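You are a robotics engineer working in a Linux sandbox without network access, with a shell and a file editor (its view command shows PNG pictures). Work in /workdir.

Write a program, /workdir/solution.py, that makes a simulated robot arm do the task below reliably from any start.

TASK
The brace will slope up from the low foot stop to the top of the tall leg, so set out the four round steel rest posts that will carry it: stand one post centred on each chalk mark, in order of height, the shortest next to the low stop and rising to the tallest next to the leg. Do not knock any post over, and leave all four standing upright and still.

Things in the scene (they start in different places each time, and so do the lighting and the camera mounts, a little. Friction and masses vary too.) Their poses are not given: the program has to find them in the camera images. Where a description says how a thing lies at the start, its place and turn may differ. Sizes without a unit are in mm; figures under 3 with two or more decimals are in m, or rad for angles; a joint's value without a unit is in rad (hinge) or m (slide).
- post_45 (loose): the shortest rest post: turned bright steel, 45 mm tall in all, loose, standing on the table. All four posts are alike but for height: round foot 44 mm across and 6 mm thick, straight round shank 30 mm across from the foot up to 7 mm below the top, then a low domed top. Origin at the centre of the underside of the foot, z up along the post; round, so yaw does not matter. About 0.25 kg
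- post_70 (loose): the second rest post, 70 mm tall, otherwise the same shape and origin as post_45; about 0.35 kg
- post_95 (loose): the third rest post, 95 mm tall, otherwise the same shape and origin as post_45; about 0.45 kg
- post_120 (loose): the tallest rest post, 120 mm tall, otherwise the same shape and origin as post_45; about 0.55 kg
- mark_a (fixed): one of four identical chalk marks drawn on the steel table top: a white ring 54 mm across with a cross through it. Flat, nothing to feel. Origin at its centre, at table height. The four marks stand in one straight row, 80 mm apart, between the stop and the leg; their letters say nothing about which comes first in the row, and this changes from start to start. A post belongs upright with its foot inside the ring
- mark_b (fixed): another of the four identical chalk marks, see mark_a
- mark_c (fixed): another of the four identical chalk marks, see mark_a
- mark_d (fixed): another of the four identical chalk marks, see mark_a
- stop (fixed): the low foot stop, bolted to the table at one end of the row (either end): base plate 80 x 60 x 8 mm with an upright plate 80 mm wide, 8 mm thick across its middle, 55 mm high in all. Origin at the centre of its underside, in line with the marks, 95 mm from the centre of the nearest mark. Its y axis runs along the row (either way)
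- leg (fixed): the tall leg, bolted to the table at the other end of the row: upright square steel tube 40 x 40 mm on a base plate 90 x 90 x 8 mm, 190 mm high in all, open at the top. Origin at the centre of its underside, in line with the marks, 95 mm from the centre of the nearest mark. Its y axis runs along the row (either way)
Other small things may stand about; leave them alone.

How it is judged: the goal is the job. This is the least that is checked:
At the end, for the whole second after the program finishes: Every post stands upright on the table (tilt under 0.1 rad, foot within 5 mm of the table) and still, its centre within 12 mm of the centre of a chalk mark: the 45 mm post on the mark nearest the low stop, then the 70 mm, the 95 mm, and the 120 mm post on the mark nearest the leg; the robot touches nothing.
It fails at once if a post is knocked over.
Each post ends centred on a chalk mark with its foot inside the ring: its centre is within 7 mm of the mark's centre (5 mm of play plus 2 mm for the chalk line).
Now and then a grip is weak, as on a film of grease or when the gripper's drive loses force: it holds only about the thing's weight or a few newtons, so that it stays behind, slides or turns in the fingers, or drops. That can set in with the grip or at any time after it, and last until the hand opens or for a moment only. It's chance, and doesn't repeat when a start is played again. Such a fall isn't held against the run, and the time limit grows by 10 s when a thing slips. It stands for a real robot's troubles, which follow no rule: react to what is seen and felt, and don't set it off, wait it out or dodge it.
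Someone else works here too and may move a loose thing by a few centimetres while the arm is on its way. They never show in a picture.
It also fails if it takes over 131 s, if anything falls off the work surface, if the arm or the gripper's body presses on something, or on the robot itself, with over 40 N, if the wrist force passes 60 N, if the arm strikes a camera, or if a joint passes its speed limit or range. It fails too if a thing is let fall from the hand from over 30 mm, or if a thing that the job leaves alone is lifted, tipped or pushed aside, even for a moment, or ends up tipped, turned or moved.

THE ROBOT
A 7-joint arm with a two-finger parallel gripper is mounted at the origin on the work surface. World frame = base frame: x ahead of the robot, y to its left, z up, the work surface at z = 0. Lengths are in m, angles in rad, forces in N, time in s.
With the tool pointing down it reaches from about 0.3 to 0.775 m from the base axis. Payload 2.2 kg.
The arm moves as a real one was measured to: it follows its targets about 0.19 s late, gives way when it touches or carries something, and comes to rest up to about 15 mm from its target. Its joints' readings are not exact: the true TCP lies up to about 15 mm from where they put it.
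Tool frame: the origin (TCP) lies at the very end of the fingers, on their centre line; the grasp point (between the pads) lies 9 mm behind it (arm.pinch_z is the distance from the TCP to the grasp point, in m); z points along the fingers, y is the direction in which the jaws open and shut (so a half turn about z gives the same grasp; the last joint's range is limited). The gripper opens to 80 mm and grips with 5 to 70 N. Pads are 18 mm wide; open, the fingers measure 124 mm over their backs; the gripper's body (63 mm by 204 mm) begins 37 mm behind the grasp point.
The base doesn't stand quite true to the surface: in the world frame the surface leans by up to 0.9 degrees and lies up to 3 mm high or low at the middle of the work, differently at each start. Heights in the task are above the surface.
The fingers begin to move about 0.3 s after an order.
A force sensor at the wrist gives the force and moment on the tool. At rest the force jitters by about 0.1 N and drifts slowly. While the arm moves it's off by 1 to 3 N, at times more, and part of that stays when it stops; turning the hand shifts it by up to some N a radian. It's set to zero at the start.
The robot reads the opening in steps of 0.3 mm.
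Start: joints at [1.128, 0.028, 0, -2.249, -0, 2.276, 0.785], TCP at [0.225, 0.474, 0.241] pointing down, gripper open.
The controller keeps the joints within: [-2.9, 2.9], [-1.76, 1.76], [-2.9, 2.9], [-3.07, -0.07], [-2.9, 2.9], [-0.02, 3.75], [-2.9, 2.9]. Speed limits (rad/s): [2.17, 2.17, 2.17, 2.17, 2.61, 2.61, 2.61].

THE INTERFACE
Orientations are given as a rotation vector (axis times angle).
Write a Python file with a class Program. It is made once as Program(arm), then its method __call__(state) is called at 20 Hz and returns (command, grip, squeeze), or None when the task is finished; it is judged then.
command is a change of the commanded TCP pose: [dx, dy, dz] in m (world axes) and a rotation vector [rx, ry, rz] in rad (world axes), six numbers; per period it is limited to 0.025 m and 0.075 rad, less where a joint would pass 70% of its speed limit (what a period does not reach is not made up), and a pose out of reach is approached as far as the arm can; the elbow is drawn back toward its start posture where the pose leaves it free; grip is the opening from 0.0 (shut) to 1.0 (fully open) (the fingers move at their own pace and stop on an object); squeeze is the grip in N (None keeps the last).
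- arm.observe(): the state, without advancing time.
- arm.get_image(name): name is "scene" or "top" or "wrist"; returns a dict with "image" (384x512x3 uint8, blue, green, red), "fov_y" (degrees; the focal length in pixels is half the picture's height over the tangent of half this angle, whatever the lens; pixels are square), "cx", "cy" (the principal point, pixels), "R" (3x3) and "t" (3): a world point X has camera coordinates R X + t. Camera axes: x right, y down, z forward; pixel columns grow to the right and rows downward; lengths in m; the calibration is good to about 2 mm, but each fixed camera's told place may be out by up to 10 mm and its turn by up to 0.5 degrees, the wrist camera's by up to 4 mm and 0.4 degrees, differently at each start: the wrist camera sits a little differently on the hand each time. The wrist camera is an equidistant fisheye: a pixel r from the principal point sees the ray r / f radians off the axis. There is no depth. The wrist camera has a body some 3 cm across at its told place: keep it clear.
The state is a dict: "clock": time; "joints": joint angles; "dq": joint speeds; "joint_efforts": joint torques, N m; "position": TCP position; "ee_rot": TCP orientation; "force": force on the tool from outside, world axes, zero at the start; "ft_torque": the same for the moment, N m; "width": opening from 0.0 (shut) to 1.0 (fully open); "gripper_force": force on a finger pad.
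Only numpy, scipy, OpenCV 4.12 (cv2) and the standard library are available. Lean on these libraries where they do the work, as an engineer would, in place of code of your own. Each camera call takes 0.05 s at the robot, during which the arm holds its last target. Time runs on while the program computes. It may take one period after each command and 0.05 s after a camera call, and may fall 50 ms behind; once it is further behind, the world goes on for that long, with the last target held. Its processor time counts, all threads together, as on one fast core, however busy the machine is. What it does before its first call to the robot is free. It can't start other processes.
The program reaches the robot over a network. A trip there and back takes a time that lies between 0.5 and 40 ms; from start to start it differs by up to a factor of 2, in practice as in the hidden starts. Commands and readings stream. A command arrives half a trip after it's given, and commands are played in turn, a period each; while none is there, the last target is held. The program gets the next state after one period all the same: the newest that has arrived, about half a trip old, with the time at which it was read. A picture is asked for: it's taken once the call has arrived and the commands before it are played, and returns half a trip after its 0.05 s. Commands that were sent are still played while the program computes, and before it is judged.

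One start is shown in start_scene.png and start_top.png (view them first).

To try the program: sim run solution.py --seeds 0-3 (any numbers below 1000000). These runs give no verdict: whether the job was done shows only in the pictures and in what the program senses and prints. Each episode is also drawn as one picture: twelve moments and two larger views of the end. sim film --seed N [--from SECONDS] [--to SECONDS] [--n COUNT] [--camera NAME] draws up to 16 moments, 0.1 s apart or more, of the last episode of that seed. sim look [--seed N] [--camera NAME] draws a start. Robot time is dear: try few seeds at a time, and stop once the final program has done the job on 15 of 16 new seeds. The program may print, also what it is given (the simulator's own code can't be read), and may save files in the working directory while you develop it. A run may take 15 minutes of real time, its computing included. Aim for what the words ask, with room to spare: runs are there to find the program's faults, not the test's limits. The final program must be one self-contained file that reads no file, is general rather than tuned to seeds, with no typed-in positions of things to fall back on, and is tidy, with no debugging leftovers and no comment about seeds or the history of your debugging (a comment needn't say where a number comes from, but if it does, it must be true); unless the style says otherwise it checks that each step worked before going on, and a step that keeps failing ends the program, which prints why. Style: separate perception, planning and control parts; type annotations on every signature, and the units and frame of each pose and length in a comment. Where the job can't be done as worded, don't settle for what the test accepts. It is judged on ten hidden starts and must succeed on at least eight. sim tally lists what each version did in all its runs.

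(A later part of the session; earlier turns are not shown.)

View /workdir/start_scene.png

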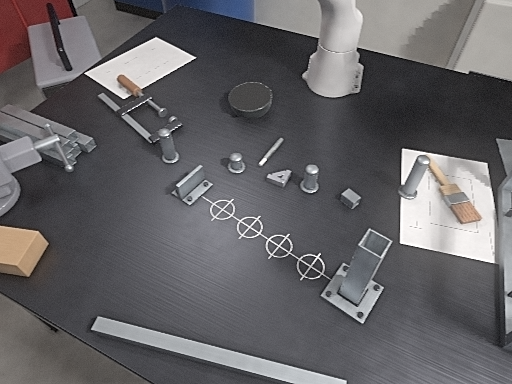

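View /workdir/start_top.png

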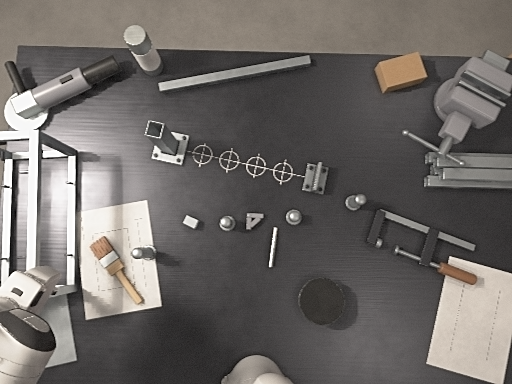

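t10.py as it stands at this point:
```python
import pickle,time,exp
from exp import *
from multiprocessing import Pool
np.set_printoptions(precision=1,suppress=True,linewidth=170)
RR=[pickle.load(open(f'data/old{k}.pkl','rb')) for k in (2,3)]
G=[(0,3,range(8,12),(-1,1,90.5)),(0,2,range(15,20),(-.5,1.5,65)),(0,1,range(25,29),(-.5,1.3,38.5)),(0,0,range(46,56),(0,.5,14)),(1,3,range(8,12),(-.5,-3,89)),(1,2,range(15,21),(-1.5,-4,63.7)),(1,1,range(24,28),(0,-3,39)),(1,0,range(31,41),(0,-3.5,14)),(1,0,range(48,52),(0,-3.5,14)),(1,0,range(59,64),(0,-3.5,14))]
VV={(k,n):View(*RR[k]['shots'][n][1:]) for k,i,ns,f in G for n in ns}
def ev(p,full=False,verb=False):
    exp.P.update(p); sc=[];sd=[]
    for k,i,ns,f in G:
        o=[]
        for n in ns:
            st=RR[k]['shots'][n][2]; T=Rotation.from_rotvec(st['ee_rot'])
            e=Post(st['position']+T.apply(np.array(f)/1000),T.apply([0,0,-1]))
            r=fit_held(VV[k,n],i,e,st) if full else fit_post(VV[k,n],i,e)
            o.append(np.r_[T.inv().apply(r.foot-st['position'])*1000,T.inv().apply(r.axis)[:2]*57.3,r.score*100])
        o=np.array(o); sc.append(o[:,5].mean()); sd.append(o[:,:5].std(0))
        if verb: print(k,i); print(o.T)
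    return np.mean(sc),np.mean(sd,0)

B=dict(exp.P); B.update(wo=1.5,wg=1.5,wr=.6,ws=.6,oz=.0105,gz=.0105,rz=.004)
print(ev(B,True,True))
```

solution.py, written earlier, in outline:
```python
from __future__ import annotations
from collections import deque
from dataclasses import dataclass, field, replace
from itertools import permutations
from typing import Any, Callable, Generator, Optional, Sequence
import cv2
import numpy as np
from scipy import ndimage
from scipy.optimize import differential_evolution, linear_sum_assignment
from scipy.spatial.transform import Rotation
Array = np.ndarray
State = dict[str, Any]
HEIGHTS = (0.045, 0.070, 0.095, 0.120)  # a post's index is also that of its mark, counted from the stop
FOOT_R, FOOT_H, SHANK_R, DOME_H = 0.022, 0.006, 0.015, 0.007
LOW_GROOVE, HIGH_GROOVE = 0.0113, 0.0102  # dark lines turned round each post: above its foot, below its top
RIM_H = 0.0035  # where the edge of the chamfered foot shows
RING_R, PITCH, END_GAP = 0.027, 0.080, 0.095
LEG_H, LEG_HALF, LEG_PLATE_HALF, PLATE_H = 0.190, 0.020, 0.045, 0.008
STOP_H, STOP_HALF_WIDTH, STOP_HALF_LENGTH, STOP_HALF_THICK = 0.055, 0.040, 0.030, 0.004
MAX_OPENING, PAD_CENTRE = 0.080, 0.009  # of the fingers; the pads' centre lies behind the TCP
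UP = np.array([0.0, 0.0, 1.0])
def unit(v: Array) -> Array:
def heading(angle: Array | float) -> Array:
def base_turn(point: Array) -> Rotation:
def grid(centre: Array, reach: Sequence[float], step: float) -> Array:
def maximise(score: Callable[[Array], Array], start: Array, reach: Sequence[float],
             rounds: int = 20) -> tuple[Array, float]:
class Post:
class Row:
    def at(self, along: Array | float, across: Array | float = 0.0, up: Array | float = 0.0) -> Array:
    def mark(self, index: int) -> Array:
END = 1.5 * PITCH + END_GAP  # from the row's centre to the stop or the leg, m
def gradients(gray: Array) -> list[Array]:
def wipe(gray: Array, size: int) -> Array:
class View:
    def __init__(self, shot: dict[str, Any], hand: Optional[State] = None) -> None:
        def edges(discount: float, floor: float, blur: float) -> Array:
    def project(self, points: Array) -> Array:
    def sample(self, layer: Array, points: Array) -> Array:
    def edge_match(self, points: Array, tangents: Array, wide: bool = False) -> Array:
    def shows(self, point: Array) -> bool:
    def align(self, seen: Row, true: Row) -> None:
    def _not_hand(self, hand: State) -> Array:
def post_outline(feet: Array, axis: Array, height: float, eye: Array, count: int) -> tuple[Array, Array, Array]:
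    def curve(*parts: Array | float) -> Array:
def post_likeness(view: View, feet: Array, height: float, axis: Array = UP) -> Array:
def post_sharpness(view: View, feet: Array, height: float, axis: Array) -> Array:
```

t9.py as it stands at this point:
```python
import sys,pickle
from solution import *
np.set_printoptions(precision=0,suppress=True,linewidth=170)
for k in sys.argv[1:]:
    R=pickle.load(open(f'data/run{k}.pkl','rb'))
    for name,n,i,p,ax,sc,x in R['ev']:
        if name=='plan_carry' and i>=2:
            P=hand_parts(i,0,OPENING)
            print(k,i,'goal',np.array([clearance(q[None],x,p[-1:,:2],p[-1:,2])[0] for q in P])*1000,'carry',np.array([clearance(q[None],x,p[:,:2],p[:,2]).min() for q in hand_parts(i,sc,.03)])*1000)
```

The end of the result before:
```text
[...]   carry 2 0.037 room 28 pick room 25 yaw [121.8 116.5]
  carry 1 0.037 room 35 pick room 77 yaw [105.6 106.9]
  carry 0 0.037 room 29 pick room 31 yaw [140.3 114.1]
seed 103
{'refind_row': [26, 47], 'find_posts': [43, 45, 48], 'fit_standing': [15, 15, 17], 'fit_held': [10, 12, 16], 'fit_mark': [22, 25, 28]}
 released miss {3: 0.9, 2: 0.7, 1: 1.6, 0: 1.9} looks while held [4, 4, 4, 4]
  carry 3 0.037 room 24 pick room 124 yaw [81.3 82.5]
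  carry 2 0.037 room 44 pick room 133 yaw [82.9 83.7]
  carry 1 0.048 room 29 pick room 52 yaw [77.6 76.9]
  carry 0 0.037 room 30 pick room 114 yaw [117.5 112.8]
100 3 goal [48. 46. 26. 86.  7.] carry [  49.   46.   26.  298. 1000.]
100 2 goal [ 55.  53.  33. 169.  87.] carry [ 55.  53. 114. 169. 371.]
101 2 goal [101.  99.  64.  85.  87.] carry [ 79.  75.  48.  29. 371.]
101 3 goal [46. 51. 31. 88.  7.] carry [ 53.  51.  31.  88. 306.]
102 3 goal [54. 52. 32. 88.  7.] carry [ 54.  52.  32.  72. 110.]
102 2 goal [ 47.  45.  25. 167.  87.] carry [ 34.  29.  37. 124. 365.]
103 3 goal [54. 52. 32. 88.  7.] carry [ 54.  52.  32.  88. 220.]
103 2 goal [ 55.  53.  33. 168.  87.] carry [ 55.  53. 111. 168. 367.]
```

```bash
cd /workdir && cat lg.py; grep -i limit out.txt; python3 lg.py 102 44 63 4; python3 - <<'EOF'
import pickle,numpy as np
np.set_printoptions(precision=1,suppress=True,linewidth=170)
R=pickle.load(open('/workdir/data/run102.pkl','rb'))
for name,n,i,p,ax,sc,x in R['ev']:
    if name in('fit_held','fit_mark') or (name=='fit_standing'):
        st=R['shots'][n][2]
        if st['position'][2]<.2: print(f"{st['clock']:.1f}",n,name,i,p*1000,None if ax is None else ax[:2]*100,round(sc,2),'tcp',st['position']*1000,'gf',round(st['gripper_force'],1),'w',round(st['width']*80,1))
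EOF
```

View /workdir/pics/film_45_102.png

```text
import sys,pickle
from solution import *
np.set_printoptions(precision=1,suppress=True,linewidth=170)
R=pickle.load(open(f'data/run{sys.argv[1]}.pkl','rb'))
for st,pose,trim,op in R['log'][::int(sys.argv[4])]:
  if float(sys.argv[2])<st['clock']<float(sys.argv[3]):
    print(f"{st['clock']:.2f}",pose[:3]*1000,(st['position']-pose[:3])*1000,(Rotation.from_rotvec(st['ee_rot'])*tool_rotation(pose).inv()).as_rotvec()*57.3,trim*1000,st['force'],round(st['width']*80,1),round(st['gripper_force']))
  peaks (forces smoothed over 0.04 s; joint_speed as a share of its limit): {'wrist_N': 5.14, 'joint_speed': 0.62}
  peaks (forces smoothed over 0.04 s; joint_speed as a share of its limit): {'wrist_N': 7.68, 'joint_speed': 0.41}
  peaks (forces smoothed over 0.04 s; joint_speed as a share of its limit): {'wrist_N': 6.45, 'joint_speed': 0.56}; upsets: ['post_45 was moved 26 mm at 27.8 s']
  peaks (forces smoothed over 0.04 s; joint_speed as a share of its limit): {'wrist_N': 6.57, 'joint_speed': 0.53}; upsets: ['post_45 was moved 18 mm at 22.5 s']
44.10 [523.2 -64.4  98. ] [ -6.7 -10.2  -1. ] [-0.   0.2 -0.2] [-1.3 -1.7  8.4 -4.2 -2.5  1.5] [-0.1  0.1 -3.9] 28.9 60
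44.30 [534.9 -43.9  97.6] [-16.8 -27.4   0.2] [-0.   0.1 -0.1] [-0.6 -1.1  8.8 -4.1 -3.3  1.3] [-0.2 -1.2 -4.5] 28.9 60
44.50 [546.9 -23.3  97.8] [-19.5 -28.8   3.1] [ 0.  -0.   0.1] [ 0.4 -0.2  8.2 -4.1 -3.2  0.2] [ 0.1 -0.6 -4.2] 28.9 60
44.70 [559.1  -2.8  97.9] [-18.7 -24.6   3.9] [ 0.1 -0.1  0.2] [ 1.2 -0.3  7.4 -4.5 -3.  -1.1] [ 0.   0.2 -4.5] 28.9 60
44.90 [571.5  17.5  98.1] [-18.7 -24.1   2.7] [ 0.1 -0.   0.3] [ 1.8 -0.6  6.7 -4.8 -2.7 -2.3] [-0.2  0.2 -3.9] 28.9 60
45.10 [584.6  37.4  98.4] [-19.  -24.9   1.7] [ 0.1 -0.   0.4] [ 2.4 -0.7  6.3 -5.1 -2.7 -3.2] [-0.4  0.  -3.8] 28.9 60
45.30 [599.6  55.9  98.9] [-20.8 -23.7   1. ] [0.  0.  1.1] [ 2.8 -0.6  6.  -5.2 -2.7 -3.6] [-0.4 -0.1 -4.1] 28.9 60
45.50 [620.1  60.5 100.6] [-27.   -9.3  -0.1] [-0.   0.   4.5] [ 3.2 -0.6  5.7 -5.4 -2.8 -3.8] [-0.5  1.  -4. ] 28.9 60
45.70 [627.9  69.5 100.9] [-16.4  -9.3   1.3] [0.1 0.  1.8] [ 3.5 -0.7  5.5 -5.5 -2.8 -3.8] [-0.6 -0.4 -3.5] 28.9 60
45.90 [628.   69.7 100.9] [-2.1 -3.6  0.9] [ 0.1 -0.1  0.3] [ 4.  -0.3  5.3 -5.9 -2.6 -4.9] [ 0.5 -0.2 -4. ] 28.9 60
46.10 [628.   69.7 100.9] [ 1.5 -0.1 -1.7] [-0.1 -0.1  0.1] [ 3.5 -0.1  5.8 -5.6 -2.1 -5.8] [ 0.1 -0.1 -3.8] 28.9 60
46.56 [628.4  70.8  96.6] [ 1.2 -1.6  2.2] [-0.1 -0.   0. ] [ 2.8  0.   6.7 -4.6 -1.8 -6. ] [-0.  -0.1 -3.6] 28.9 60
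46.76 [628.8  72.3  85.8] [ 0.6 -3.1 12.7] [-0.1 -0.   0. ] [ 2.2  0.3  7.  -3.8 -1.6 -6.1] [ 0.1 -0.2 -3.3] 28.9 60
46.96 [628.8  72.3  81.4] [-1.1 -1.9 10. ] [-0.1  0.3 -0. ] [ 2.5  1.1  6.  -2.9 -3.3 -6. ] [ 0.1  0.1 -3.5] 28.9 60
47.16 [628.8  72.3  81.4] [-2.2 -0.3 -0.4] [-0.1  0.4  0. ] [ 3.2  1.2  5.8 -2.2 -5.8 -6. ] [-0.3  0.2 -4.3] 28.9 60
47.36 [628.8  72.3  81.4] [-1.7 -0.2 -2.7] [-0.1  0.4  0. ] [ 4.   1.3  7.  -1.6 -8.4 -6.1] [-0.   0.  -3.7] 28.9 60
47.83 [629.3  73.3  78.1] [-0.2 -1.   2.1] [-0.1  0.1  0. ] [ 4.   1.6  7.2 -1.  -9.3 -6.3] [ 0.  -0.1 -4. ] 28.9 60
48.03 [629.3  73.3  73.7] [-0.  -0.8  6.3] [-0.1  0.   0. ] [ 4.1  1.9  7.2 -0.5 -9.7 -6.5] [ 0.1 -0.  -3.7] 28.9 60
48.23 [629.3  73.3  69.3] [-0.2 -0.1  7.1] [-0.  -0.   0.1] [ 4.1  2.   7.2 -0.3 -9.6 -7.1] [ 0.2 -0.1 -3.6] 28.9 60
48.43 [629.3  73.3  64.9] [-0.7 -0.1  6.1] [-0.1  0.   0.1] [ 4.4  2.   7.2  0.1 -9.8 -7.8] [-0.2  0.2 -4.1] 28.9 60
48.63 [629.3  73.3  60.5] [-0.4 -0.4  6. ] [-0.1  0.   0.1] [  4.5   2.1   7.2   0.4 -10.1  -8.3] [ 0.2  0.  -3.9] 28.9 60
48.83 [629.3  73.3  56.1] [ 0.1 -0.3  6.6] [-0.  -0.   0.1] [  4.5   2.2   7.2   0.7 -10.1  -8.8] [-0.2 -0.5 -1.6] 28.9 60
49.03 [629.3  73.3  56.1] [ 1.1 -0.1  6.6] [-0.1 -0.1  0.1] [  4.5   2.2   7.2   0.7 -10.1  -8.8] [-0.6  0.1 -0.2] 28.9 60
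49.48 [629.3  73.3  63.5] [ 1.2 -0.1 -0.8] [-0.1 -0.2  0.1] [ 4.2  2.3  0.6  1.1 -9.3 -9.4] [-0.8 -0.2 -0.2] 28.9 60
49.68 [629.3  73.3  72.7] [  1.2  -0.1 -10. ] [-0.1 -0.2  0.1] [  3.7   2.3   0.9   1.8  -8.1 -10.3] [-0.9 -0.1 -0.3] 28.9 60
49.88 [629.3  73.3  81.9] [  1.4   0.  -18.6] [-0.  -0.2  0. ] [  3.2   2.3   2.6   2.   -7.  -10.6] [-0.7 -0.2 -4.3] 28.9 60
50.08 [629.3  73.3  82.7] [  2.8   0.1 -12.5] [ 0.  -0.4  0. ] [  2.3   2.3   6.2   1.9  -4.4 -10.6] [ 0.1  0.1 -4.1] 28.9 60
50.28 [629.3  73.3  82.7] [ 3.5  0.1 -3.7] [-0.  -0.4 -0. ] [  1.1   2.3   8.    2.   -2.  -10.6] [-0.1 -0.1 -3.7] 28.9 60
50.48 [629.3  73.3  82.7] [ 3.3 -0.  -0.6] [-0.  -0.3 -0. ] [ -0.2   2.3   8.2   2.3   0.1 -10.5] [ 0.   0.  -3.4] 28.9 60
50.94 [628.4  72.8  80.5] [2.8 0.3 0.7] [-0.1 -0.1 -0. ] [ -1.4   2.2   8.3   2.8   1.4 -10.5] [-0.1  0.1 -3.9] 28.9 60
51.14 [628.4  72.8  76.1] [1.3 0.2 4.1] [-0.1  0.1 -0. ] [ -2.3   2.1   8.3   3.4   1.4 -10.5] [ 0.  -0.2 -3.4] 28.9 60
51.34 [628.4  72.8  71.7] [-2.3 -0.2  5.3] [-0.1  0.5 -0. ] [ -1.6   2.2   8.3   4.2  -1.4 -10.4] [-0.3 -0.3 -4.1] 28.9 60
51.54 [628.4  72.8  67.3] [-3.1 -0.2  7.4] [-0.1  0.4 -0. ] [ -0.3   2.3   8.3   4.9  -4.4 -10.3] [-0.  -0.1 -3.6] 28.9 60
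51.74 [628.4  72.8  62.9] [-2.9 -0.1  7.7] [-0.1  0.3 -0. ] [  0.7   2.3   8.3   5.4  -6.3 -10.3] [-0.1 -0.1 -3.8] 28.9 60
51.94 [628.4  72.8  58.5] [-3.  -0.1  7.2] [-0.1  0.2 -0. ] [  1.7   2.4   8.3   5.8  -7.6 -10.3] [ 0.  -0.1 -4.2] 28.9 60
52.14 [628.4  72.8  54.1] [-2.4  0.1  8.6] [-0.  0.  0.] [  2.7   2.4   8.3   5.9  -8.1 -10.3] [-0.2  0.1 -1.9] 28.9 60
52.34 [628.4  72.8  54.1] [-1.   0.   8.5] [-0.  -0.1 -0. ] [  2.7   2.4   8.3   5.9  -8.1 -10.3] [-0.9  0.2  0.3] 28.9 60
52.78 [628.4  72.8  63.5] [-0.4 -0.1 -0.8] [-0.  -0.1 -0. ] [  2.8   2.4  -0.2   6.   -7.4 -10.2] [-0.7  0.2  0. ] 28.9 60
52.98 [628.4  72.8  72.7] [-0.3 -0.  -9.9] [-0.  -0.1 -0. ] [  3.    2.4  -0.    6.1  -6.3 -10. ] [-0.2 -0.  -2.5] 28.9 60
53.18 [628.4  72.8  81.9] [  0.3   0.  -18.5] [ 0.  -0.2 -0. ] [ 3.   2.4  1.7  6.2 -5.1 -9.8] [ 0.2  0.3 -4.1] 28.9 60
53.38 [628.4  72.8  82.7] [  1.3   0.1 -13.4] [ 0.  -0.3 -0.1] [ 2.5  2.3  5.7  5.9 -3.  -9.3] [ 0.3  0.1 -4.1] 28.9 60
53.58 [628.4  72.8  82.7] [ 1.9  0.1 -4.7] [ 0.  -0.3 -0.1] [ 1.9  2.3  7.8  5.9 -1.1 -8.8] [-0.  -0.2 -3.4] 28.9 60
53.78 [628.3  73.2  81.6] [ 2.1 -0.4  0. ] [-0.  -0.3 -0.1] [ 1.2  2.3  8.1  6.   0.7 -8.2] [-0.4  0.4 -3.9] 28.9 60
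54.25 [628.3  73.2  77.2] [ 1.6 -0.4  4.5] [-0.  -0.1 -0.1] [ 0.3  2.5  8.1  6.3  1.9 -7.4] [-0.3 -0.1 -3.9] 28.9 60
54.45 [628.3  73.2  72.8] [-0.1 -0.3  7.3] [-0.1  0.1 -0.1] [ 0.2  2.6  8.1  6.6  1.8 -7. ] [ 0.   0.1 -3.9] 28.9 60
54.65 [628.3  73.2  68.4] [-2.1 -0.3  7.5] [-0.1  0.5 -0. ] [ 0.9  2.7  8.1  7.2 -0.8 -6.7] [-0.1  0.2 -3.9] 28.9 60
54.85 [628.3  73.2  64. ] [-2.5 -0.3  7.1] [-0.1  0.5 -0. ] [ 1.8  2.9  8.1  7.8 -4.1 -6.5] [ 0.3 -0.1 -4. ] 28.9 60
55.05 [628.3  73.2  59.6] [-2.3 -0.2  7. ] [-0.1  0.3 -0. ] [ 2.6  2.9  8.1  8.2 -6.2 -6.3] [-0.4  0.  -4.3] 28.9 60
55.25 [628.3  73.2  55.2] [-1.8  0.   7.5] [-0.   0.1 -0. ] [ 3.4  3.   8.1  8.3 -7.4 -6.1] [-0.5 -0.4 -1.9] 28.9 60
55.45 [628.3  73.2  54.1] [-0.3  0.3  8.6] [ 0. -0. -0.] [ 3.4  2.9  8.1  8.3 -7.4 -6.1] [-0.6  0.   0.2] 28.9 60
55.65 [628.3  73.2  62.8] [ 0.3  0.3 -0.2] [ 0.  -0.1 -0. ] [ 3.4  2.9 -0.5  8.3 -7.2 -6.1] [-0.8 -0.3  0.2] 28.9 60
56.12 [628.3  73.2  69.8] [ 0.3  0.3 -7.1] [ 0.  -0.1 -0. ] [ 3.2  2.7 -0.3  8.1 -6.3 -5.9] [-0.8 -0.3  0.1] 28.9 60
56.33 [628.3  73.2  80.4] [  0.4   0.3 -17.6] [ 0.  -0.1 -0. ] [ 3.1  2.6  0.7  8.  -5.6 -5.8] [-0.   0.  -4.2] 28.9 60
56.52 [628.3  73.2  82.7] [  1.6   0.5 -15.7] [ 0.  -0.3 -0. ] [ 2.6  2.4  4.6  7.8 -3.8 -5.6] [ 0.   0.3 -3.9] 28.9 60
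56.73 [628.3  73.2  82.7] [ 2.5  0.5 -6.6] [ 0.  -0.4 -0.1] [ 1.8  2.3  7.4  7.5 -1.7 -5.2] [-0.   0.5 -3.6] 28.9 60
56.92 [628.3  73.2  82.7] [ 2.6  0.4 -1.6] [ 0.  -0.3 -0.1] [ 0.8  2.1  8.   7.4  0.4 -4.8] [-0.2  0.  -3.9] 28.9 60
57.40 [628.3  73.   78.3] [2.1 0.5 3.4] [-0.  -0.2 -0.1] [-0.2  1.9  8.   7.4  1.8 -4.2] [ 0.   0.2 -3.9] 28.9 60
57.60 [628.3  73.   73.9] [0.2 0.3 6.3] [-0.   0.1 -0.1] [-0.5  1.8  8.   7.5  1.9 -3.7] [ 0.7  0.1 -4. ] 28.9 60
57.80 [628.3  73.   69.5] [-2.4 -0.   7.3] [-0.1  0.4 -0.1] [ 0.3  1.8  8.   8.  -0.8 -3.3] [-0.1 -0.2 -3.8] 28.9 60
58.00 [628.3  73.   65.1] [-2.8 -0.   7.3] [-0.1  0.5 -0.1] [ 1.3  1.8  8.   8.4 -3.9 -2.9] [-0.3  0.2 -3.8] 28.9 60
58.20 [628.3  73.   60.7] [-2.6 -0.   7. ] [-0.   0.3 -0.1] [ 2.3  1.8  8.   8.6 -6.  -2.5] [-0.  -0.3 -3.6] 28.9 60
58.40 [628.3  73.   56.3] [-2.5 -0.1  6.9] [-0.   0.2 -0.1] [ 3.2  1.8  8.   8.7 -7.4 -2. ] [-0.3  0.  -3.9] 28.9 60
58.60 [628.3  73.   54.1] [-0.8  0.   8.6] [ 0.  -0.  -0.1] [ 3.4  1.8  8.   8.6 -7.5 -1.8] [-0.8 -0.2 -0.5] 28.9 60
58.80 [628.3  73.   54.1] [0.1 0.  8.6] [ 0.  -0.1 -0.1] [ 3.4  1.8  8.   8.6 -7.5 -1.8] [-0.9 -0.1  0.1] 28.9 60
59.27 [628.3  73.   67.1] [ 0.3 -0.  -4.4] [ 0.  -0.1 -0.1] [ 3.3  1.8 -0.5  8.5 -6.4 -0.9] [-1. -0. -0.] 28.9 60
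59.48 [628.3  73.   78.2] [  0.4   0.  -15.4] [ 0.  -0.1 -0. ] [ 3.2  1.8  0.1  8.3 -5.6 -0.5] [-0.4 -0.  -2.9] 28.9 60
59.67 [628.3  73.   82.7] [  1.2   0.1 -17.6] [ 0.  -0.3 -0. ] [ 2.9  1.8  3.6  8.1 -4.2 -0.5] [-0.5  0.1 -4.4] 28.9 60
59.88 [628.3  73.   82.7] [ 2.2  0.1 -8.8] [ 0.  -0.4 -0. ] [ 2.2  1.8  7.   8.  -2.  -0.4] [-0.1 -0.2 -3.9] 28.9 60
60.08 [628.3  73.   82.7] [ 2.5  0.1 -2.3] [ 0.  -0.3 -0. ] [ 1.2  1.7  8.   7.8  0.  -0.1] [-0.1 -0.1 -3.7] 28.9 60
60.54 [628.2  73.2  79.4] [ 2.1 -0.2  2.3] [-0.  -0.1 -0. ] [0.2 1.8 8.  7.9 1.6 0.3] [-0.3  0.2 -4.3] 28.9 60
60.74 [628.2  73.2  75. ] [ 1.2 -0.3  5.9] [-0. -0. -0.] [-0.4  1.9  8.   8.   2.2  0.6] [-0.   0.1 -4. ] 28.9 60
60.94 [628.2  73.2  70.6] [-1.9 -0.6  7.2] [-0.1  0.4 -0. ] [0.1 2.1 8.  8.4 0.2 0.8] [-0.2  0.2 -4.2] 28.9 60
61.14 [628.2  73.2  66.2] [-2.6 -0.5  7.4] [-0.1  0.5 -0. ] [ 1.1  2.3  8.   8.9 -3.   0.9] [ 0.  -0.1 -3.8] 28.9 60
61.34 [628.2  73.2  61.8] [-2.6 -0.3  7. ] [-0.   0.4 -0. ] [ 2.   2.4  8.   9.2 -5.4  0.9] [-0.   0.2 -3.9] 28.9 60
61.54 [628.2  73.2  57.4] [-2.5 -0.2  6.9] [-0.   0.2 -0. ] [ 2.9  2.5  8.   9.3 -7.   0.9] [-0.  -0.3 -4.2] 28.9 60
61.74 [628.2  73.2  54.1] [-1.1  0.1  8.6] [0. 0. 0.] [ 3.4  2.5  8.   9.3 -7.4  0.9] [-0.2 -0.1 -1.1] 28.9 60
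61.94 [628.2  73.2  54.1] [-0.   0.2  8.6] [ 0.  -0.1  0. ] [ 3.4  2.5  8.   9.3 -7.4  0.9] [-0.7 -0.  -0.1] 28.9 60
62.14 [628.2  73.2  62.7] [ 0.2  0.3 -0. ] [ 0.  -0.1  0. ] [ 3.4  2.5 -0.6  9.3 -7.4  0.9] [-0.6 -0.1  0. ] 28.9 60
62.34 [628.2  73.2  62.7] [ 0.2  0.3 -0. ] [ 0.  -0.1  0. ] [ 3.4  2.5 -0.6  9.3 -7.4  0.9] [-0.7 -0.4 -0. ] 28.9 60
62.54 [628.2  73.2  62.7] [1.3 0.5 0.2] [ 0.1 -0.3  0. ] [ 3.4  2.5 -0.6  9.3 -7.4  0.9] [-0.2 -0.1  0.2] 42.7 0
62.74 [628.2  73.2  62.7] [1.7 0.5 0.2] [ 0.1 -0.3  0. ] [ 3.4  2.5 -0.6  9.3 -7.4  0.9] [-0.3 -0.1  0.1] 59.1 0
62.94 [628.2  73.2  63.6] [ 1.8  0.5 -0.8] [ 0.1 -0.3  0. ] [ 2.9  2.4 -0.6  9.  -5.7  0.8] [-0.4 -0.2 -0.2] 60.1 0
14.2 6 fit_standing 3 [467.9 330.4   0.9] [-2.4  0.1] 0.28 tcp [469.2 331.4 131.5] gf 0.0 w 60.1
15.8 7 fit_standing 3 [466.8 331.9   0.9] [-2.4 -0.3] 0.27 tcp [464.7 330.1  89.5] gf 0.0 w 60.1
20.3 8 fit_standing 3 [469.6 330.8   2.5] [-2.3  1.1] 0.26 tcp [464.7 332.1 134.6] gf 0.0 w 60.1
22.0 9 fit_standing 3 [468.6 331.4   0.7] [-2.4 -0.2] 0.27 tcp [466.7 331.8  91.4] gf 0.0 w 60.1
24.3 10 fit_held 3 [470.  331.1  36.1] [-2.8 -0.4] 0.27 tcp [468.7 332.5 128.7] gf 60.0 w 28.9
29.0 11 fit_held 3 [644.  -13.9  33. ] [-3.1 -0.6] 0.23 tcp [642.7 -10.9 126.4] gf 60.0 w 28.9
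29.0 11 fit_mark 3 [641.2 -10.7   0.7] None 0.31 tcp [642.7 -10.9 126.4] gf 60.0 w 28.9
30.5 12 fit_held 3 [640.2  -8.4   9.2] [-2.2 -1.3] 0.22 tcp [639.7  -7.  102.9] gf 60.0 w 28.9
30.5 12 fit_mark 3 [641.3  -9.4   1.5] None 0.3 tcp [639.7  -7.  102.9] gf 60.0 w 28.9
32.1 13 fit_held 3 [643.   -9.4  -2.6] [-2.9 -0.6] 0.25 tcp [641.7  -7.6  90.6] gf 60.0 w 28.9
32.1 13 fit_mark 3 [641.1  -9.1   0.6] None 0.33 tcp [641.7  -7.6  90.6] gf 60.0 w 28.9
33.2 14 fit_mark 3 [641.1  -9.3   0.5] None 0.32 tcp [645.4  -8.4  93.5] gf 0.0 w 60.1
33.2 14 fit_standing 3 [642.6  -8.9  -1.3] [-1.3  1.4] 0.26 tcp [645.4  -8.4  93.5] gf 0.0 w 60.1
39.5 16 fit_standing 2 [517.9 -75.4  -3.1] [-1.1  0.8] 0.26 tcp [515.1 -71.9 107.6] gf 0.0 w 60.1
41.3 17 fit_standing 2 [517.7 -74.1  -2.9] [-1.6  1.5] 0.19 tcp [517.4 -73.6  60.3] gf 0.0 w 60.1
43.7 18 fit_held 2 [518.1 -75.3  34.3] [-1.5  0.3] 0.22 tcp [517.5 -74.6  97.7] gf 60.0 w 28.9
46.2 19 fit_held 2 [630.4  67.4  29.5] [-1.1 -1.3] 0.22 tcp [629.5  70.   98.8] gf 60.0 w 28.9
46.2 19 fit_mark 2 [629.7  69.8   1.1] None 0.31 tcp [629.5  70.   98.8] gf 60.0 w 28.9
47.5 20 fit_held 2 [629.1  69.5   9.9] [-0.7 -1.7] 0.22 tcp [628.8  72.3  80. ] gf 60.0 w 28.9
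47.5 20 fit_mark 2 [629.6  70.5   0.7] None 0.3 tcp [628.8  72.3  80. ] gf 60.0 w 28.9
49.2 21 fit_held 2 [631.6  70.4  -7.5] [-0.7 -2.4] 0.23 tcp [630.4  73.1  62.7] gf 60.0 w 28.9
49.2 21 fit_mark 2 [629.2  71.2   1.1] None 0.34 tcp [630.4  73.1  62.7] gf 60.0 w 28.9
50.7 22 fit_held 2 [633.2  70.4  11.9] [-1. -2.] 0.22 tcp [631.9  73.2  81.7] gf 60.0 w 28.9
50.7 22 fit_mark 2 [629.7  70.   -0.3] None 0.3 tcp [631.9  73.2  81.7] gf 60.0 w 28.9
52.5 23 fit_held 2 [628.9  70.   -7.1] [-1.  -1.8] 0.22 tcp [628.   72.7  62.7] gf 60.0 w 28.9
52.5 23 fit_mark 2 [629.3  71.2   0.7] None 0.33 tcp [628.   72.7  62.7] gf 60.0 w 28.9
53.9 24 fit_held 2 [631.5  70.   11.3] [-0.7 -2.6] 0.22 tcp [630.2  72.8  81.8] gf 60.0 w 28.9
53.9 24 fit_mark 2 [629.6  70.4   0.7] None 0.29 tcp [630.2  72.8  81.8] gf 60.0 w 28.9
55.7 25 fit_held 2 [629.6  70.6  -7.6] [-0.6 -2.3] 0.22 tcp [628.6  73.5  62.7] gf 60.0 w 28.9
55.7 25 fit_mark 2 [629.2  71.2   0.9] None 0.33 tcp [628.6  73.5  62.7] gf 60.0 w 28.9
57.0 26 fit_held 2 [632.   70.8  11.1] [-0.7 -2.9] 0.22 tcp [630.7  73.5  81.7] gf 60.0 w 28.9
57.0 26 fit_mark 2 [629.6  70.3   0.3] None 0.29 tcp [630.7  73.5  81.7] gf 60.0 w 28.9
58.9 27 fit_held 2 [629.6  70.2  -7.1] [-1.  -1.6] 0.22 tcp [628.6  73.   62.7] gf 60.0 w 28.9
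58.9 27 fit_mark 2 [629.3  71.2   0.8] None 0.33 tcp [628.6  73.   62.7] gf 60.0 w 28.9
60.2 28 fit_held 2 [631.9  70.4  11.2] [-0.7 -2.7] 0.22 tcp [630.6  73.1  81.7] gf 60.0 w 28.9
60.2 28 fit_mark 2 [629.5  70.5   0.9] None 0.29 tcp [630.6  73.1  81.7] gf 60.0 w 28.9
66.6 30 fit_standing 2 [629.1  71.1  -0.8] [-2.   2.3] 0.21 tcp [624.7  76.  108.5] gf 0.0 w 60.1
68.3 31 fit_standing 2 [629.2  70.7  -6.8] [-0.9 -1. ] 0.25 tcp [628.1  73.2  63. ] gf 0.0 w 60.1
69.5 32 fit_mark 2 [629.1  71.4   0.9] None 0.33 tcp [628.3  70.   58. ] gf 0.0 w 60.1
69.5 32 fit_standing 2 [628.2  72.8  -1.2] [-1.4  0.9] 0.18 tcp [628.3  70.   58. ] gf 0.0 w 60.1
75.3 34 fit_standing 1 [433.7  73.3  -2.6] [-2.3  2.2] 0.25 tcp [432.1  77.7  81.2] gf 0.0 w 60.1
77.0 35 fit_standing 1 [433.2  74.3  -2.6] [-2.4  2. ] 0.21 tcp [432.7  74.4  35.5] gf 0.0 w 60.1
79.5 36 fit_held 1 [433.9  70.8  29.9] [-1.9 -1.4] 0.2 tcp [433.   73.5  74. ] gf 60.0 w 28.9
84.1 37 fit_standing 1 [435.2  72.6  -2.4] [-2.8  2.2] 0.25 tcp [434.5  71.8  81.3] gf 0.0 w 60.1
85.8 38 fit_standing 1 [434.4  73.9  -2.7] [-1.6  0.2] 0.21 tcp [433.5  72.4  35.6] gf 0.0 w 60.1
88.2 39 fit_held 1 [434.9  71.8  31.5] [-2.2 -0.8] 0.21 tcp [434.2  72.7  74.2] gf 60.0 w 28.9
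90.5 40 fit_held 1 [616.8 149.4  35.9] [-2.3 -0.4] 0.21 tcp [616.9 150.5  78.5] gf 60.0 w 28.9
90.5 40 fit_mark 1 [618.  150.1   0.4] None 0.35 tcp [616.9 150.5  78.5] gf 60.0 w 28.9
92.1 41 fit_held 1 [618.6 150.3   9.3] [-2.3 -0.5] 0.2 tcp [618.7 151.3  52. ] gf 60.0 w 28.9
92.1 41 fit_mark 1 [617.6 151.1   1.3] None 0.31 tcp [618.7 151.3  52. ] gf 60.0 w 28.9
93.6 42 fit_held 1 [617.6 152.1  -4.1] [-2.7 -0.6] 0.21 tcp [617.6 153.1  38.6] gf 60.0 w 28.9
93.6 42 fit_mark 1 [617.4 151.8   1.6] None 0.33 tcp [617.6 153.1  38.6] gf 60.0 w 28.9
95.0 43 fit_held 1 [620.1 152.   15.1] [-2.3 -0.7] 0.2 tcp [619.9 152.9  57.6] gf 60.0 w 28.9
95.0 43 fit_mark 1 [617.7 151.2   1.9] None 0.3 tcp [619.9 152.9  57.6] gf 60.0 w 28.9
96.8 44 fit_held 1 [616.8 150.7  -4.2] [-2.3 -0.4] 0.2 tcp [617.  151.8  38.6] gf 60.0 w 28.9
96.8 44 fit_mark 1 [617.2 151.9   1.7] None 0.35 tcp [617.  151.8  38.6] gf 60.0 w 28.9
97.9 45 fit_mark 1 [617.3 151.9   1.7] None 0.35 tcp [618.2 152.1  39.4] gf 0.0 w 60.1
97.9 45 fit_standing 1 [616.5 151.4  -2. ] [-1.6  1.9] 0.25 tcp [618.2 152.1  39.4] gf 0.0 w 60.1
103.2 47 fit_standing 0 [ 513.3 -139.5   -2.1] [-3.5  4.3] 0.27 tcp [ 511.  -139.5   57.1] gf 0.0 w 60.1
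105.0 48 fit_standing 0 [ 513.5 -138.5   -2.1] [-4.2  4.5] 0.19 tcp [ 513.  -138.8   11.1] gf 0.0 w 60.1
107.5 49 fit_held 0 [ 515.  -141.1   30.3] [-2.5  0.4] 0.17 tcp [ 512.4 -138.5   49.1] gf 60.0 w 28.9
112.2 50 fit_standing 0 [ 513.1 -141.2   -1.9] [-3.5  4.1] 0.27 tcp [ 515.3 -140.3   56.5] gf 0.0 w 60.1
113.9 51 fit_standing 0 [ 513.  -140.    -2.3] [-1.9  3.4] 0.2 tcp [ 511.7 -141.1   11.7] gf 0.0 w 60.1
116.3 52 fit_held 0 [ 511.3 -140.4   33.1] [-1.8  0.8] 0.18 tcp [ 511.8 -139.9   49.2] gf 60.0 w 28.9
119.8 53 fit_held 0 [602.8 228.5  38.6] [-2.2  1.2] 0.18 tcp [603.8 228.7  55.2] gf 60.0 w 28.9
119.8 53 fit_mark 0 [605.9 230.7   1.8] None 0.37 tcp [603.8 228.7  55.2] gf 60.0 w 28.9
121.2 54 fit_held 0 [606.3 230.9  10.9] [-2.1  0.8] 0.17 tcp [607.4 230.9  27.6] gf 60.0 w 28.9
121.2 54 fit_mark 0 [605.3 231.5   2.5] None 0.31 tcp [607.4 230.9  27.6] gf 60.0 w 28.9
122.6 55 fit_held 0 [606.2 232.4   0.6] [-2.3  0.7] 0.18 tcp [607.1 232.5  17.3] gf 60.0 w 28.9
122.6 55 fit_mark 0 [605.  231.9   2.2] None 0.27 tcp [607.1 232.5  17.3] gf 60.0 w 28.9
123.7 56 fit_mark 0 [605.1 232.    2.4] None 0.36 tcp [607.7 233.   17.5] gf 0.0 w 60.1
123.7 56 fit_standing 0 [606.2 232.5   0.9] [-2.9  1.7] 0.24 tcp [607.7 233.   17.5] gf 0.0 w 60.1
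```

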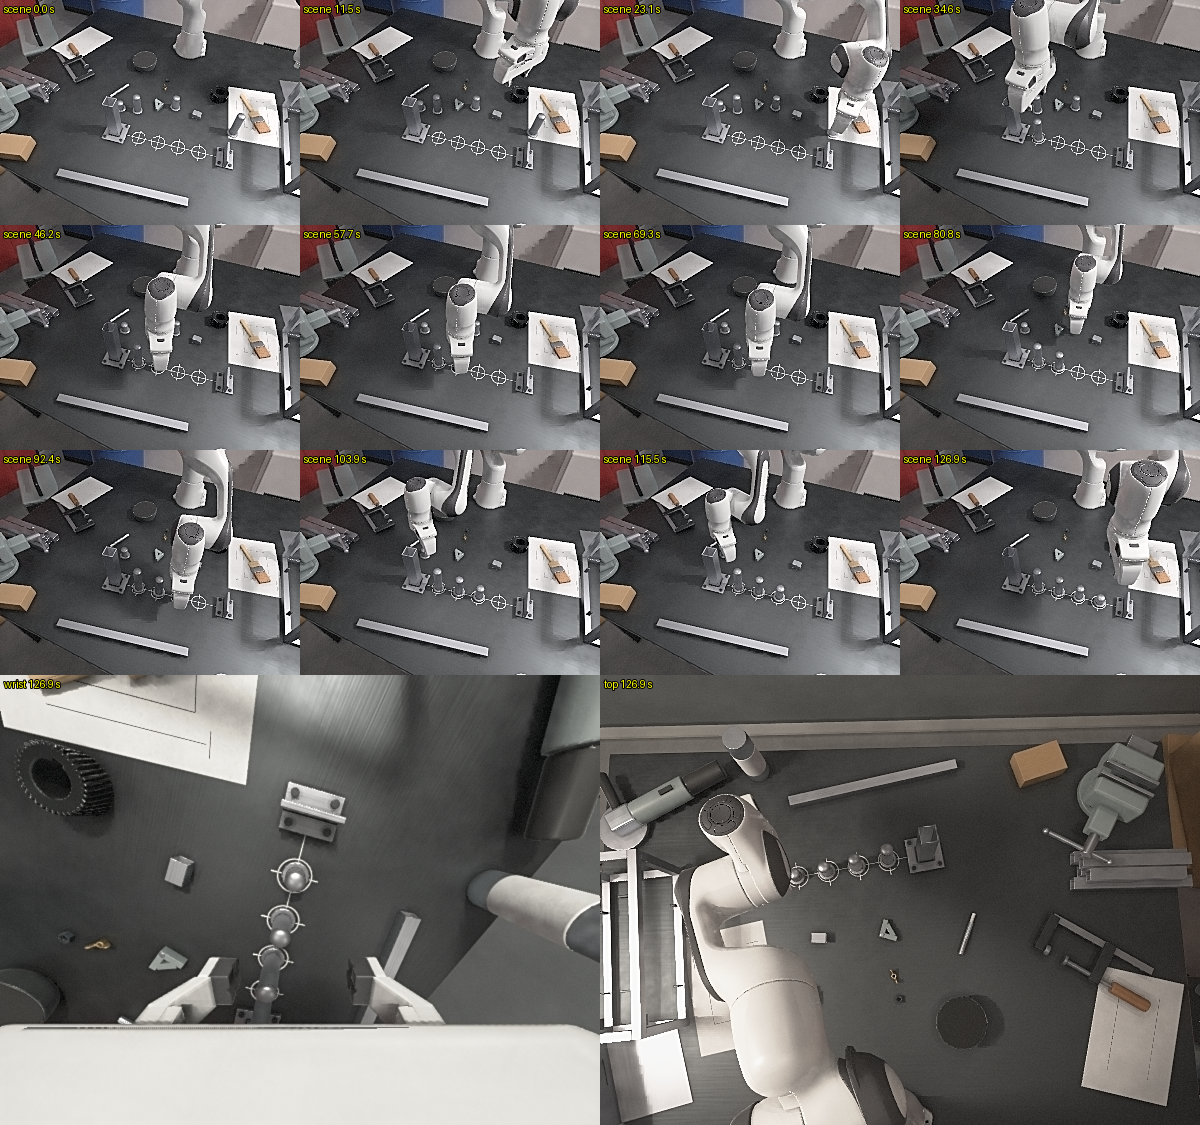

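```bash
cd /workdir && ls data/run*; cat > t10.py <<'EOF'
import sys,pickle,glob
from solution import *
np.set_printoptions(precision=1,suppress=True,linewidth=170)
for k in sys.argv[1:]:
    R=pickle.load(open(f'data/run{k}.pkl','rb')); ev=[e for e in R['ev'] if e[0] in('fit_held','fit_standing')]
    for a,b in zip(ev,ev[1:]):
        if a[0]=='fit_standing' and b[0]=='fit_held' and a[2]==b[2]:
            i=a[2]; sb=R['shots'][b[1]][2]; ta=R['shots'][a[1]][2]['clock']
            L=[l for l in R['log'] if ta<l[0]['clock']<sb['clock'] and l[3]==0]
            z0=L[0][1][2]; g=[l for l in L if abs(l[1][2]-z0)<1e-6][-1][0]
            T=Rotation.from_rotvec(g['ee_rot']).inv(); gf=T.apply(a[3]-g['position'])*(1,0,1); ga=unit(T.apply(a[4])*(1,0,1))
            T=Rotation.from_rotvec(sb['ee_rot']).inv(); hf=T.apply(b[3]-sb['position']); ha=T.apply(b[4])
            sh=R['shots'][b[1]][1]; eye=T.apply(-np.array(sh['R']).T@sh['t']-sb['position'])
            out=[]
            for h in (0,HEIGHTS[i]-.010):
                p,q=gf+h*ga,hf+h*ha; s=unit((p-eye)*(1,0,1)); perp=np.array([s[2],0,-s[0]])
                out.append((q-p)@perp/perp[2]*1000); out.append((q-p)@perp*1000)
            print(k,i,f"t{sb['clock']:.0f} dz {(hf-gf)[2]*1000:5.1f} dx {(hf-gf)[0]*1000:5.1f} swing {(ha-ga)[0]:5.2f} slide by foot/perp, top/perp",np.array(out),round(sb['gripper_force']),eye*1000 if i==3 else '')
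EOF
python3 t10.py $(ls data | sed -n 's/^run\([0-9]*\).pkl/\1/p' | sort -n)
```

```text
data/run0.pkl
data/run1.pkl
data/run100.pkl
data/run101.pkl
data/run102.pkl
data/run103.pkl
data/run12.pkl
data/run13.pkl
data/run14.pkl
data/run15.pkl
data/run16.pkl
data/run2.pkl
data/run3.pkl
0 3 t18 dz   0.6 dx  -0.2 swing -0.02 slide by foot/perp, top/perp [ 0.1  0.1 -1.1 -0.8] 60 [ 77.7   2.8 -92.7]
0 2 t37 dz  -0.7 dx   0.2 swing  0.01 slide by foot/perp, top/perp [-0.3 -0.1  0.1  0.1] 60 
0 1 t61 dz   1.4 dx  -4.0 swing  0.03 slide by foot/perp, top/perp [-5.4 -2.8 -0.6 -0.4] 60 
0 0 t77 dz  10.2 dx   3.0 swing -0.28 slide by foot/perp, top/perp [14.3  8.5  5.6  4.1] 60 
0 0 t86 dz   7.4 dx   3.1 swing -0.22 slide by foot/perp, top/perp [11.6  6.9  4.1  3. ] 60 
0 0 t95 dz   5.4 dx   4.3 swing -0.22 slide by foot/perp, top/perp [11.3  6.7  3.3  2.4] 60 
0 0 t116 dz   0.9 dx  -0.3 swing -0.03 slide by foot/perp, top/perp [ 0.4  0.3 -0.2 -0.2] 60 
0 0 t145 dz   0.6 dx  -0.7 swing -0.02 slide by foot/perp, top/perp [-0.4 -0.2 -0.7 -0.5] 60 
1 3 t18 dz  -2.6 dx   1.0 swing  0.00 slide by foot/perp, top/perp [-0.3 -0.1 -1.3 -1. ] 60 [ 78.    2.9 -92.7]
1 2 t38 dz   0.5 dx   0.3 swing -0.02 slide by foot/perp, top/perp [ 1.2  0.5 -0.5 -0.4] 60 
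1 1 t55 dz  -0.3 dx  -0.0 swing  0.02 slide by foot/perp, top/perp [-0.3 -0.2  0.7  0.5] 60 
1 0 t69 dz   0.2 dx   0.2 swing -0.04 slide by foot/perp, top/perp [ 0.5  0.3 -1.  -0.7] 60 
1 2 t85 dz  -0.1 dx   0.3 swing -0.02 slide by foot/perp, top/perp [ 0.4  0.2 -1.1 -0.8] 60 
1 1 t99 dz  -0.3 dx   0.1 swing -0.00 slide by foot/perp, top/perp [-0.1 -0.1 -0.3 -0.2] 60 
1 0 t113 dz   2.5 dx  -1.3 swing -0.02 slide by foot/perp, top/perp [0.7 0.4 0.5 0.4] 60 
2 3 t18 dz  -0.0 dx   0.1 swing -0.00 slide by foot/perp, top/perp [ 0.1  0.1 -0.1 -0. ] 60 [ 78.    2.8 -92.7]
2 2 t35 dz  -0.5 dx   0.4 swing -0.01 slide by foot/perp, top/perp [ 0.3  0.1 -1.1 -0.8] 60 
2 1 t53 dz   1.1 dx  -1.5 swing -0.01 slide by foot/perp, top/perp [-1.5 -0.8 -0.7 -0.5] 60 
2 0 t73 dz  -0.2 dx   0.5 swing -0.04 slide by foot/perp, top/perp [ 0.5  0.3 -1.  -0.7] 60 
2 3 t90 dz  -1.2 dx   0.3 swing  0.00 slide by foot/perp, top/perp [-0.4 -0.1 -0.5 -0.3] 60 [ 78.    2.6 -92.9]
2 0 t103 dz  -0.4 dx   0.9 swing -0.04 slide by foot/perp, top/perp [ 0.8  0.5 -0.9 -0.7] 60 
2 3 t119 dz  -0.8 dx   0.5 swing  0.00 slide by foot/perp, top/perp [ 0.3  0.1 -0.1 -0.1] 60 [ 78.1   2.7 -92.7]
3 3 t18 dz  -0.2 dx   0.1 swing  0.00 slide by foot/perp, top/perp [ 0.1  0.  -0.1 -0. ] 60 [ 78.    2.8 -92.6]
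3 2 t34 dz  -0.3 dx  -0.0 swing  0.00 slide by foot/perp, top/perp [-0.3 -0.1 -0.1 -0.1] 60 
3 1 t50 dz  -0.6 dx  -0.2 swing  0.00 slide by foot/perp, top/perp [-0.9 -0.4 -0.5 -0.4] 60 
12 3 t17 dz   1.2 dx  -0.2 swing -0.01 slide by foot/perp, top/perp [ 0.8  0.3 -0.5 -0.3] 60 [ 78.    3.  -92.5]
12 2 t36 dz  -0.0 dx  -0.0 swing -0.00 slide by foot/perp, top/perp [-0. -0. -0. -0.] 60 
12 1 t53 dz  -0.1 dx  -0.4 swing -0.00 slide by foot/perp, top/perp [-0.8 -0.4 -0.6 -0.4] 60 
12 0 t70 dz   0.6 dx   0.1 swing -0.04 slide by foot/perp, top/perp [ 0.8  0.5 -0.4 -0.3] 60 
13 3 t17 dz   1.9 dx  -0.5 swing -0.02 slide by foot/perp, top/perp [ 0.8  0.3 -0.3 -0.2] 60 [ 78.    2.8 -92.6]
13 2 t33 dz   0.4 dx   0.1 swing -0.02 slide by foot/perp, top/perp [ 0.6  0.3 -0.8 -0.6] 60 
13 1 t57 dz   1.3 dx   0.0 swing -0.03 slide by foot/perp, top/perp [ 1.3  0.7 -0.4 -0.3] 60 
13 0 t78 dz   0.2 dx  -1.5 swing  0.00 slide by foot/perp, top/perp [-1.8 -1.1 -1.1 -0.8] 60 
14 3 t17 dz   0.4 dx   0.1 swing -0.01 slide by foot/perp, top/perp [ 0.5  0.2 -0.9 -0.7] 60 [ 78.    2.8 -92.7]
14 2 t33 dz  -0.6 dx   0.7 swing -0.00 slide by foot/perp, top/perp [ 0.7  0.3 -0.  -0. ] 60 
14 1 t50 dz  -0.1 dx  -0.0 swing  0.00 slide by foot/perp, top/perp [-0.1 -0.1 -0.  -0. ] 60 
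14 0 t68 dz  -0.5 dx   1.2 swing -0.03 slide by foot/perp, top/perp [ 1.1  0.6 -0.6 -0.4] 60 
15 3 t17 dz  -0.0 dx   0.4 swing -0.00 slide by foot/perp, top/perp [ 0.9  0.4 -0.1 -0. ] 60 [ 77.9   2.6 -92.7]
16 3 t18 dz   0.4 dx  -0.1 swing -0.01 slide by foot/perp, top/perp [ 0.1  0.1 -0.8 -0.6] 60 [ 77.9   2.8 -92.6]
16 2 t35 dz   0.8 dx  -0.0 swing -0.02 slide by foot/perp, top/perp [ 0.8  0.4 -0.5 -0.4] 60 
16 1 t53 dz   2.0 dx   0.8 swing -0.01 slide by foot/perp, top/perp [3.3 1.7 2.4 1.8] 60 
16 0 t72 dz   0.8 dx   0.0 swing -0.04 slide by foot/perp, top/perp [ 0.9  0.5 -0.3 -0.3] 60 
100 3 t19 dz   0.4 dx   0.5 swing -0.02 slide by foot/perp, top/perp [ 1.4  0.6 -0.7 -0.5] 60 [ 78.    2.9 -92.6]
100 2 t38 dz  -0.1 dx  -0.1 swing -0.00 slide by foot/perp, top/perp [-0.4 -0.2 -0.2 -0.2] 60 
100 1 t55 dz  -0.7 dx   0.6 swing -0.00 slide by foot/perp, top/perp [ 0.3  0.1 -0.2 -0.1] 60 
100 0 t71 dz   0.1 dx   0.7 swing -0.04 slide by foot/perp, top/perp [ 1.1  0.7 -0.4 -0.3] 60 
101 2 t17 dz   0.2 dx   0.2 swing -0.00 slide by foot/perp, top/perp [0.7 0.3 0.1 0.1] 60 
101 3 t34 dz   1.3 dx  -0.1 swing -0.02 slide by foot/perp, top/perp [ 1.   0.4 -0.4 -0.3] 60 [ 78.    2.8 -92.5]
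101 1 t51 dz   0.7 dx   0.3 swing -0.03 slide by foot/perp, top/perp [ 1.2  0.6 -0.7 -0.5] 60 
101 0 t68 dz   0.1 dx   0.1 swing -0.04 slide by foot/perp, top/perp [ 0.2  0.1 -1.  -0.7] 60 
102 3 t24 dz   0.9 dx  -0.3 swing -0.00 slide by foot/perp, top/perp [0.3 0.1 0.3 0.2] 60 [ 78.    2.9 -92.4]
102 2 t44 dz   0.1 dx  -0.7 swing -0.01 slide by foot/perp, top/perp [-1.3 -0.6 -1.5 -1.1] 60 
102 1 t79 dz   5.9 dx  -2.5 swing -0.04 slide by foot/perp, top/perp [1.7 0.9 1.5 1.1] 60 
102 1 t88 dz   4.0 dx  -2.0 swing -0.01 slide by foot/perp, top/perp [0.6 0.3 1.6 1.2] 60 
102 0 t107 dz   5.6 dx  -3.4 swing -0.04 slide by foot/perp, top/perp [1.  0.6 1.1 0.8] 60 
102 0 t116 dz   1.0 dx  -1.1 swing -0.02 slide by foot/perp, top/perp [-0.4 -0.3 -0.5 -0.3] 60 
103 3 t19 dz   0.7 dx   0.1 swing -0.01 slide by foot/perp, top/perp [1.  0.4 0.3 0.2] 60 [ 77.9   2.9 -92.4]
103 2 t38 dz   0.3 dx  -0.2 swing -0.01 slide by foot/perp, top/perp [ 0.   0.  -0.6 -0.4] 60 
103 1 t55 dz  -0.1 dx  -0.3 swing -0.00 slide by foot/perp, top/perp [-0.6 -0.3 -0.6 -0.4] 60 
103 0 t73 dz  -0.1 dx  -0.5 swing -0.00 slide by foot/perp, top/perp [-0.8 -0.5 -0.7 -0.5] 60
```

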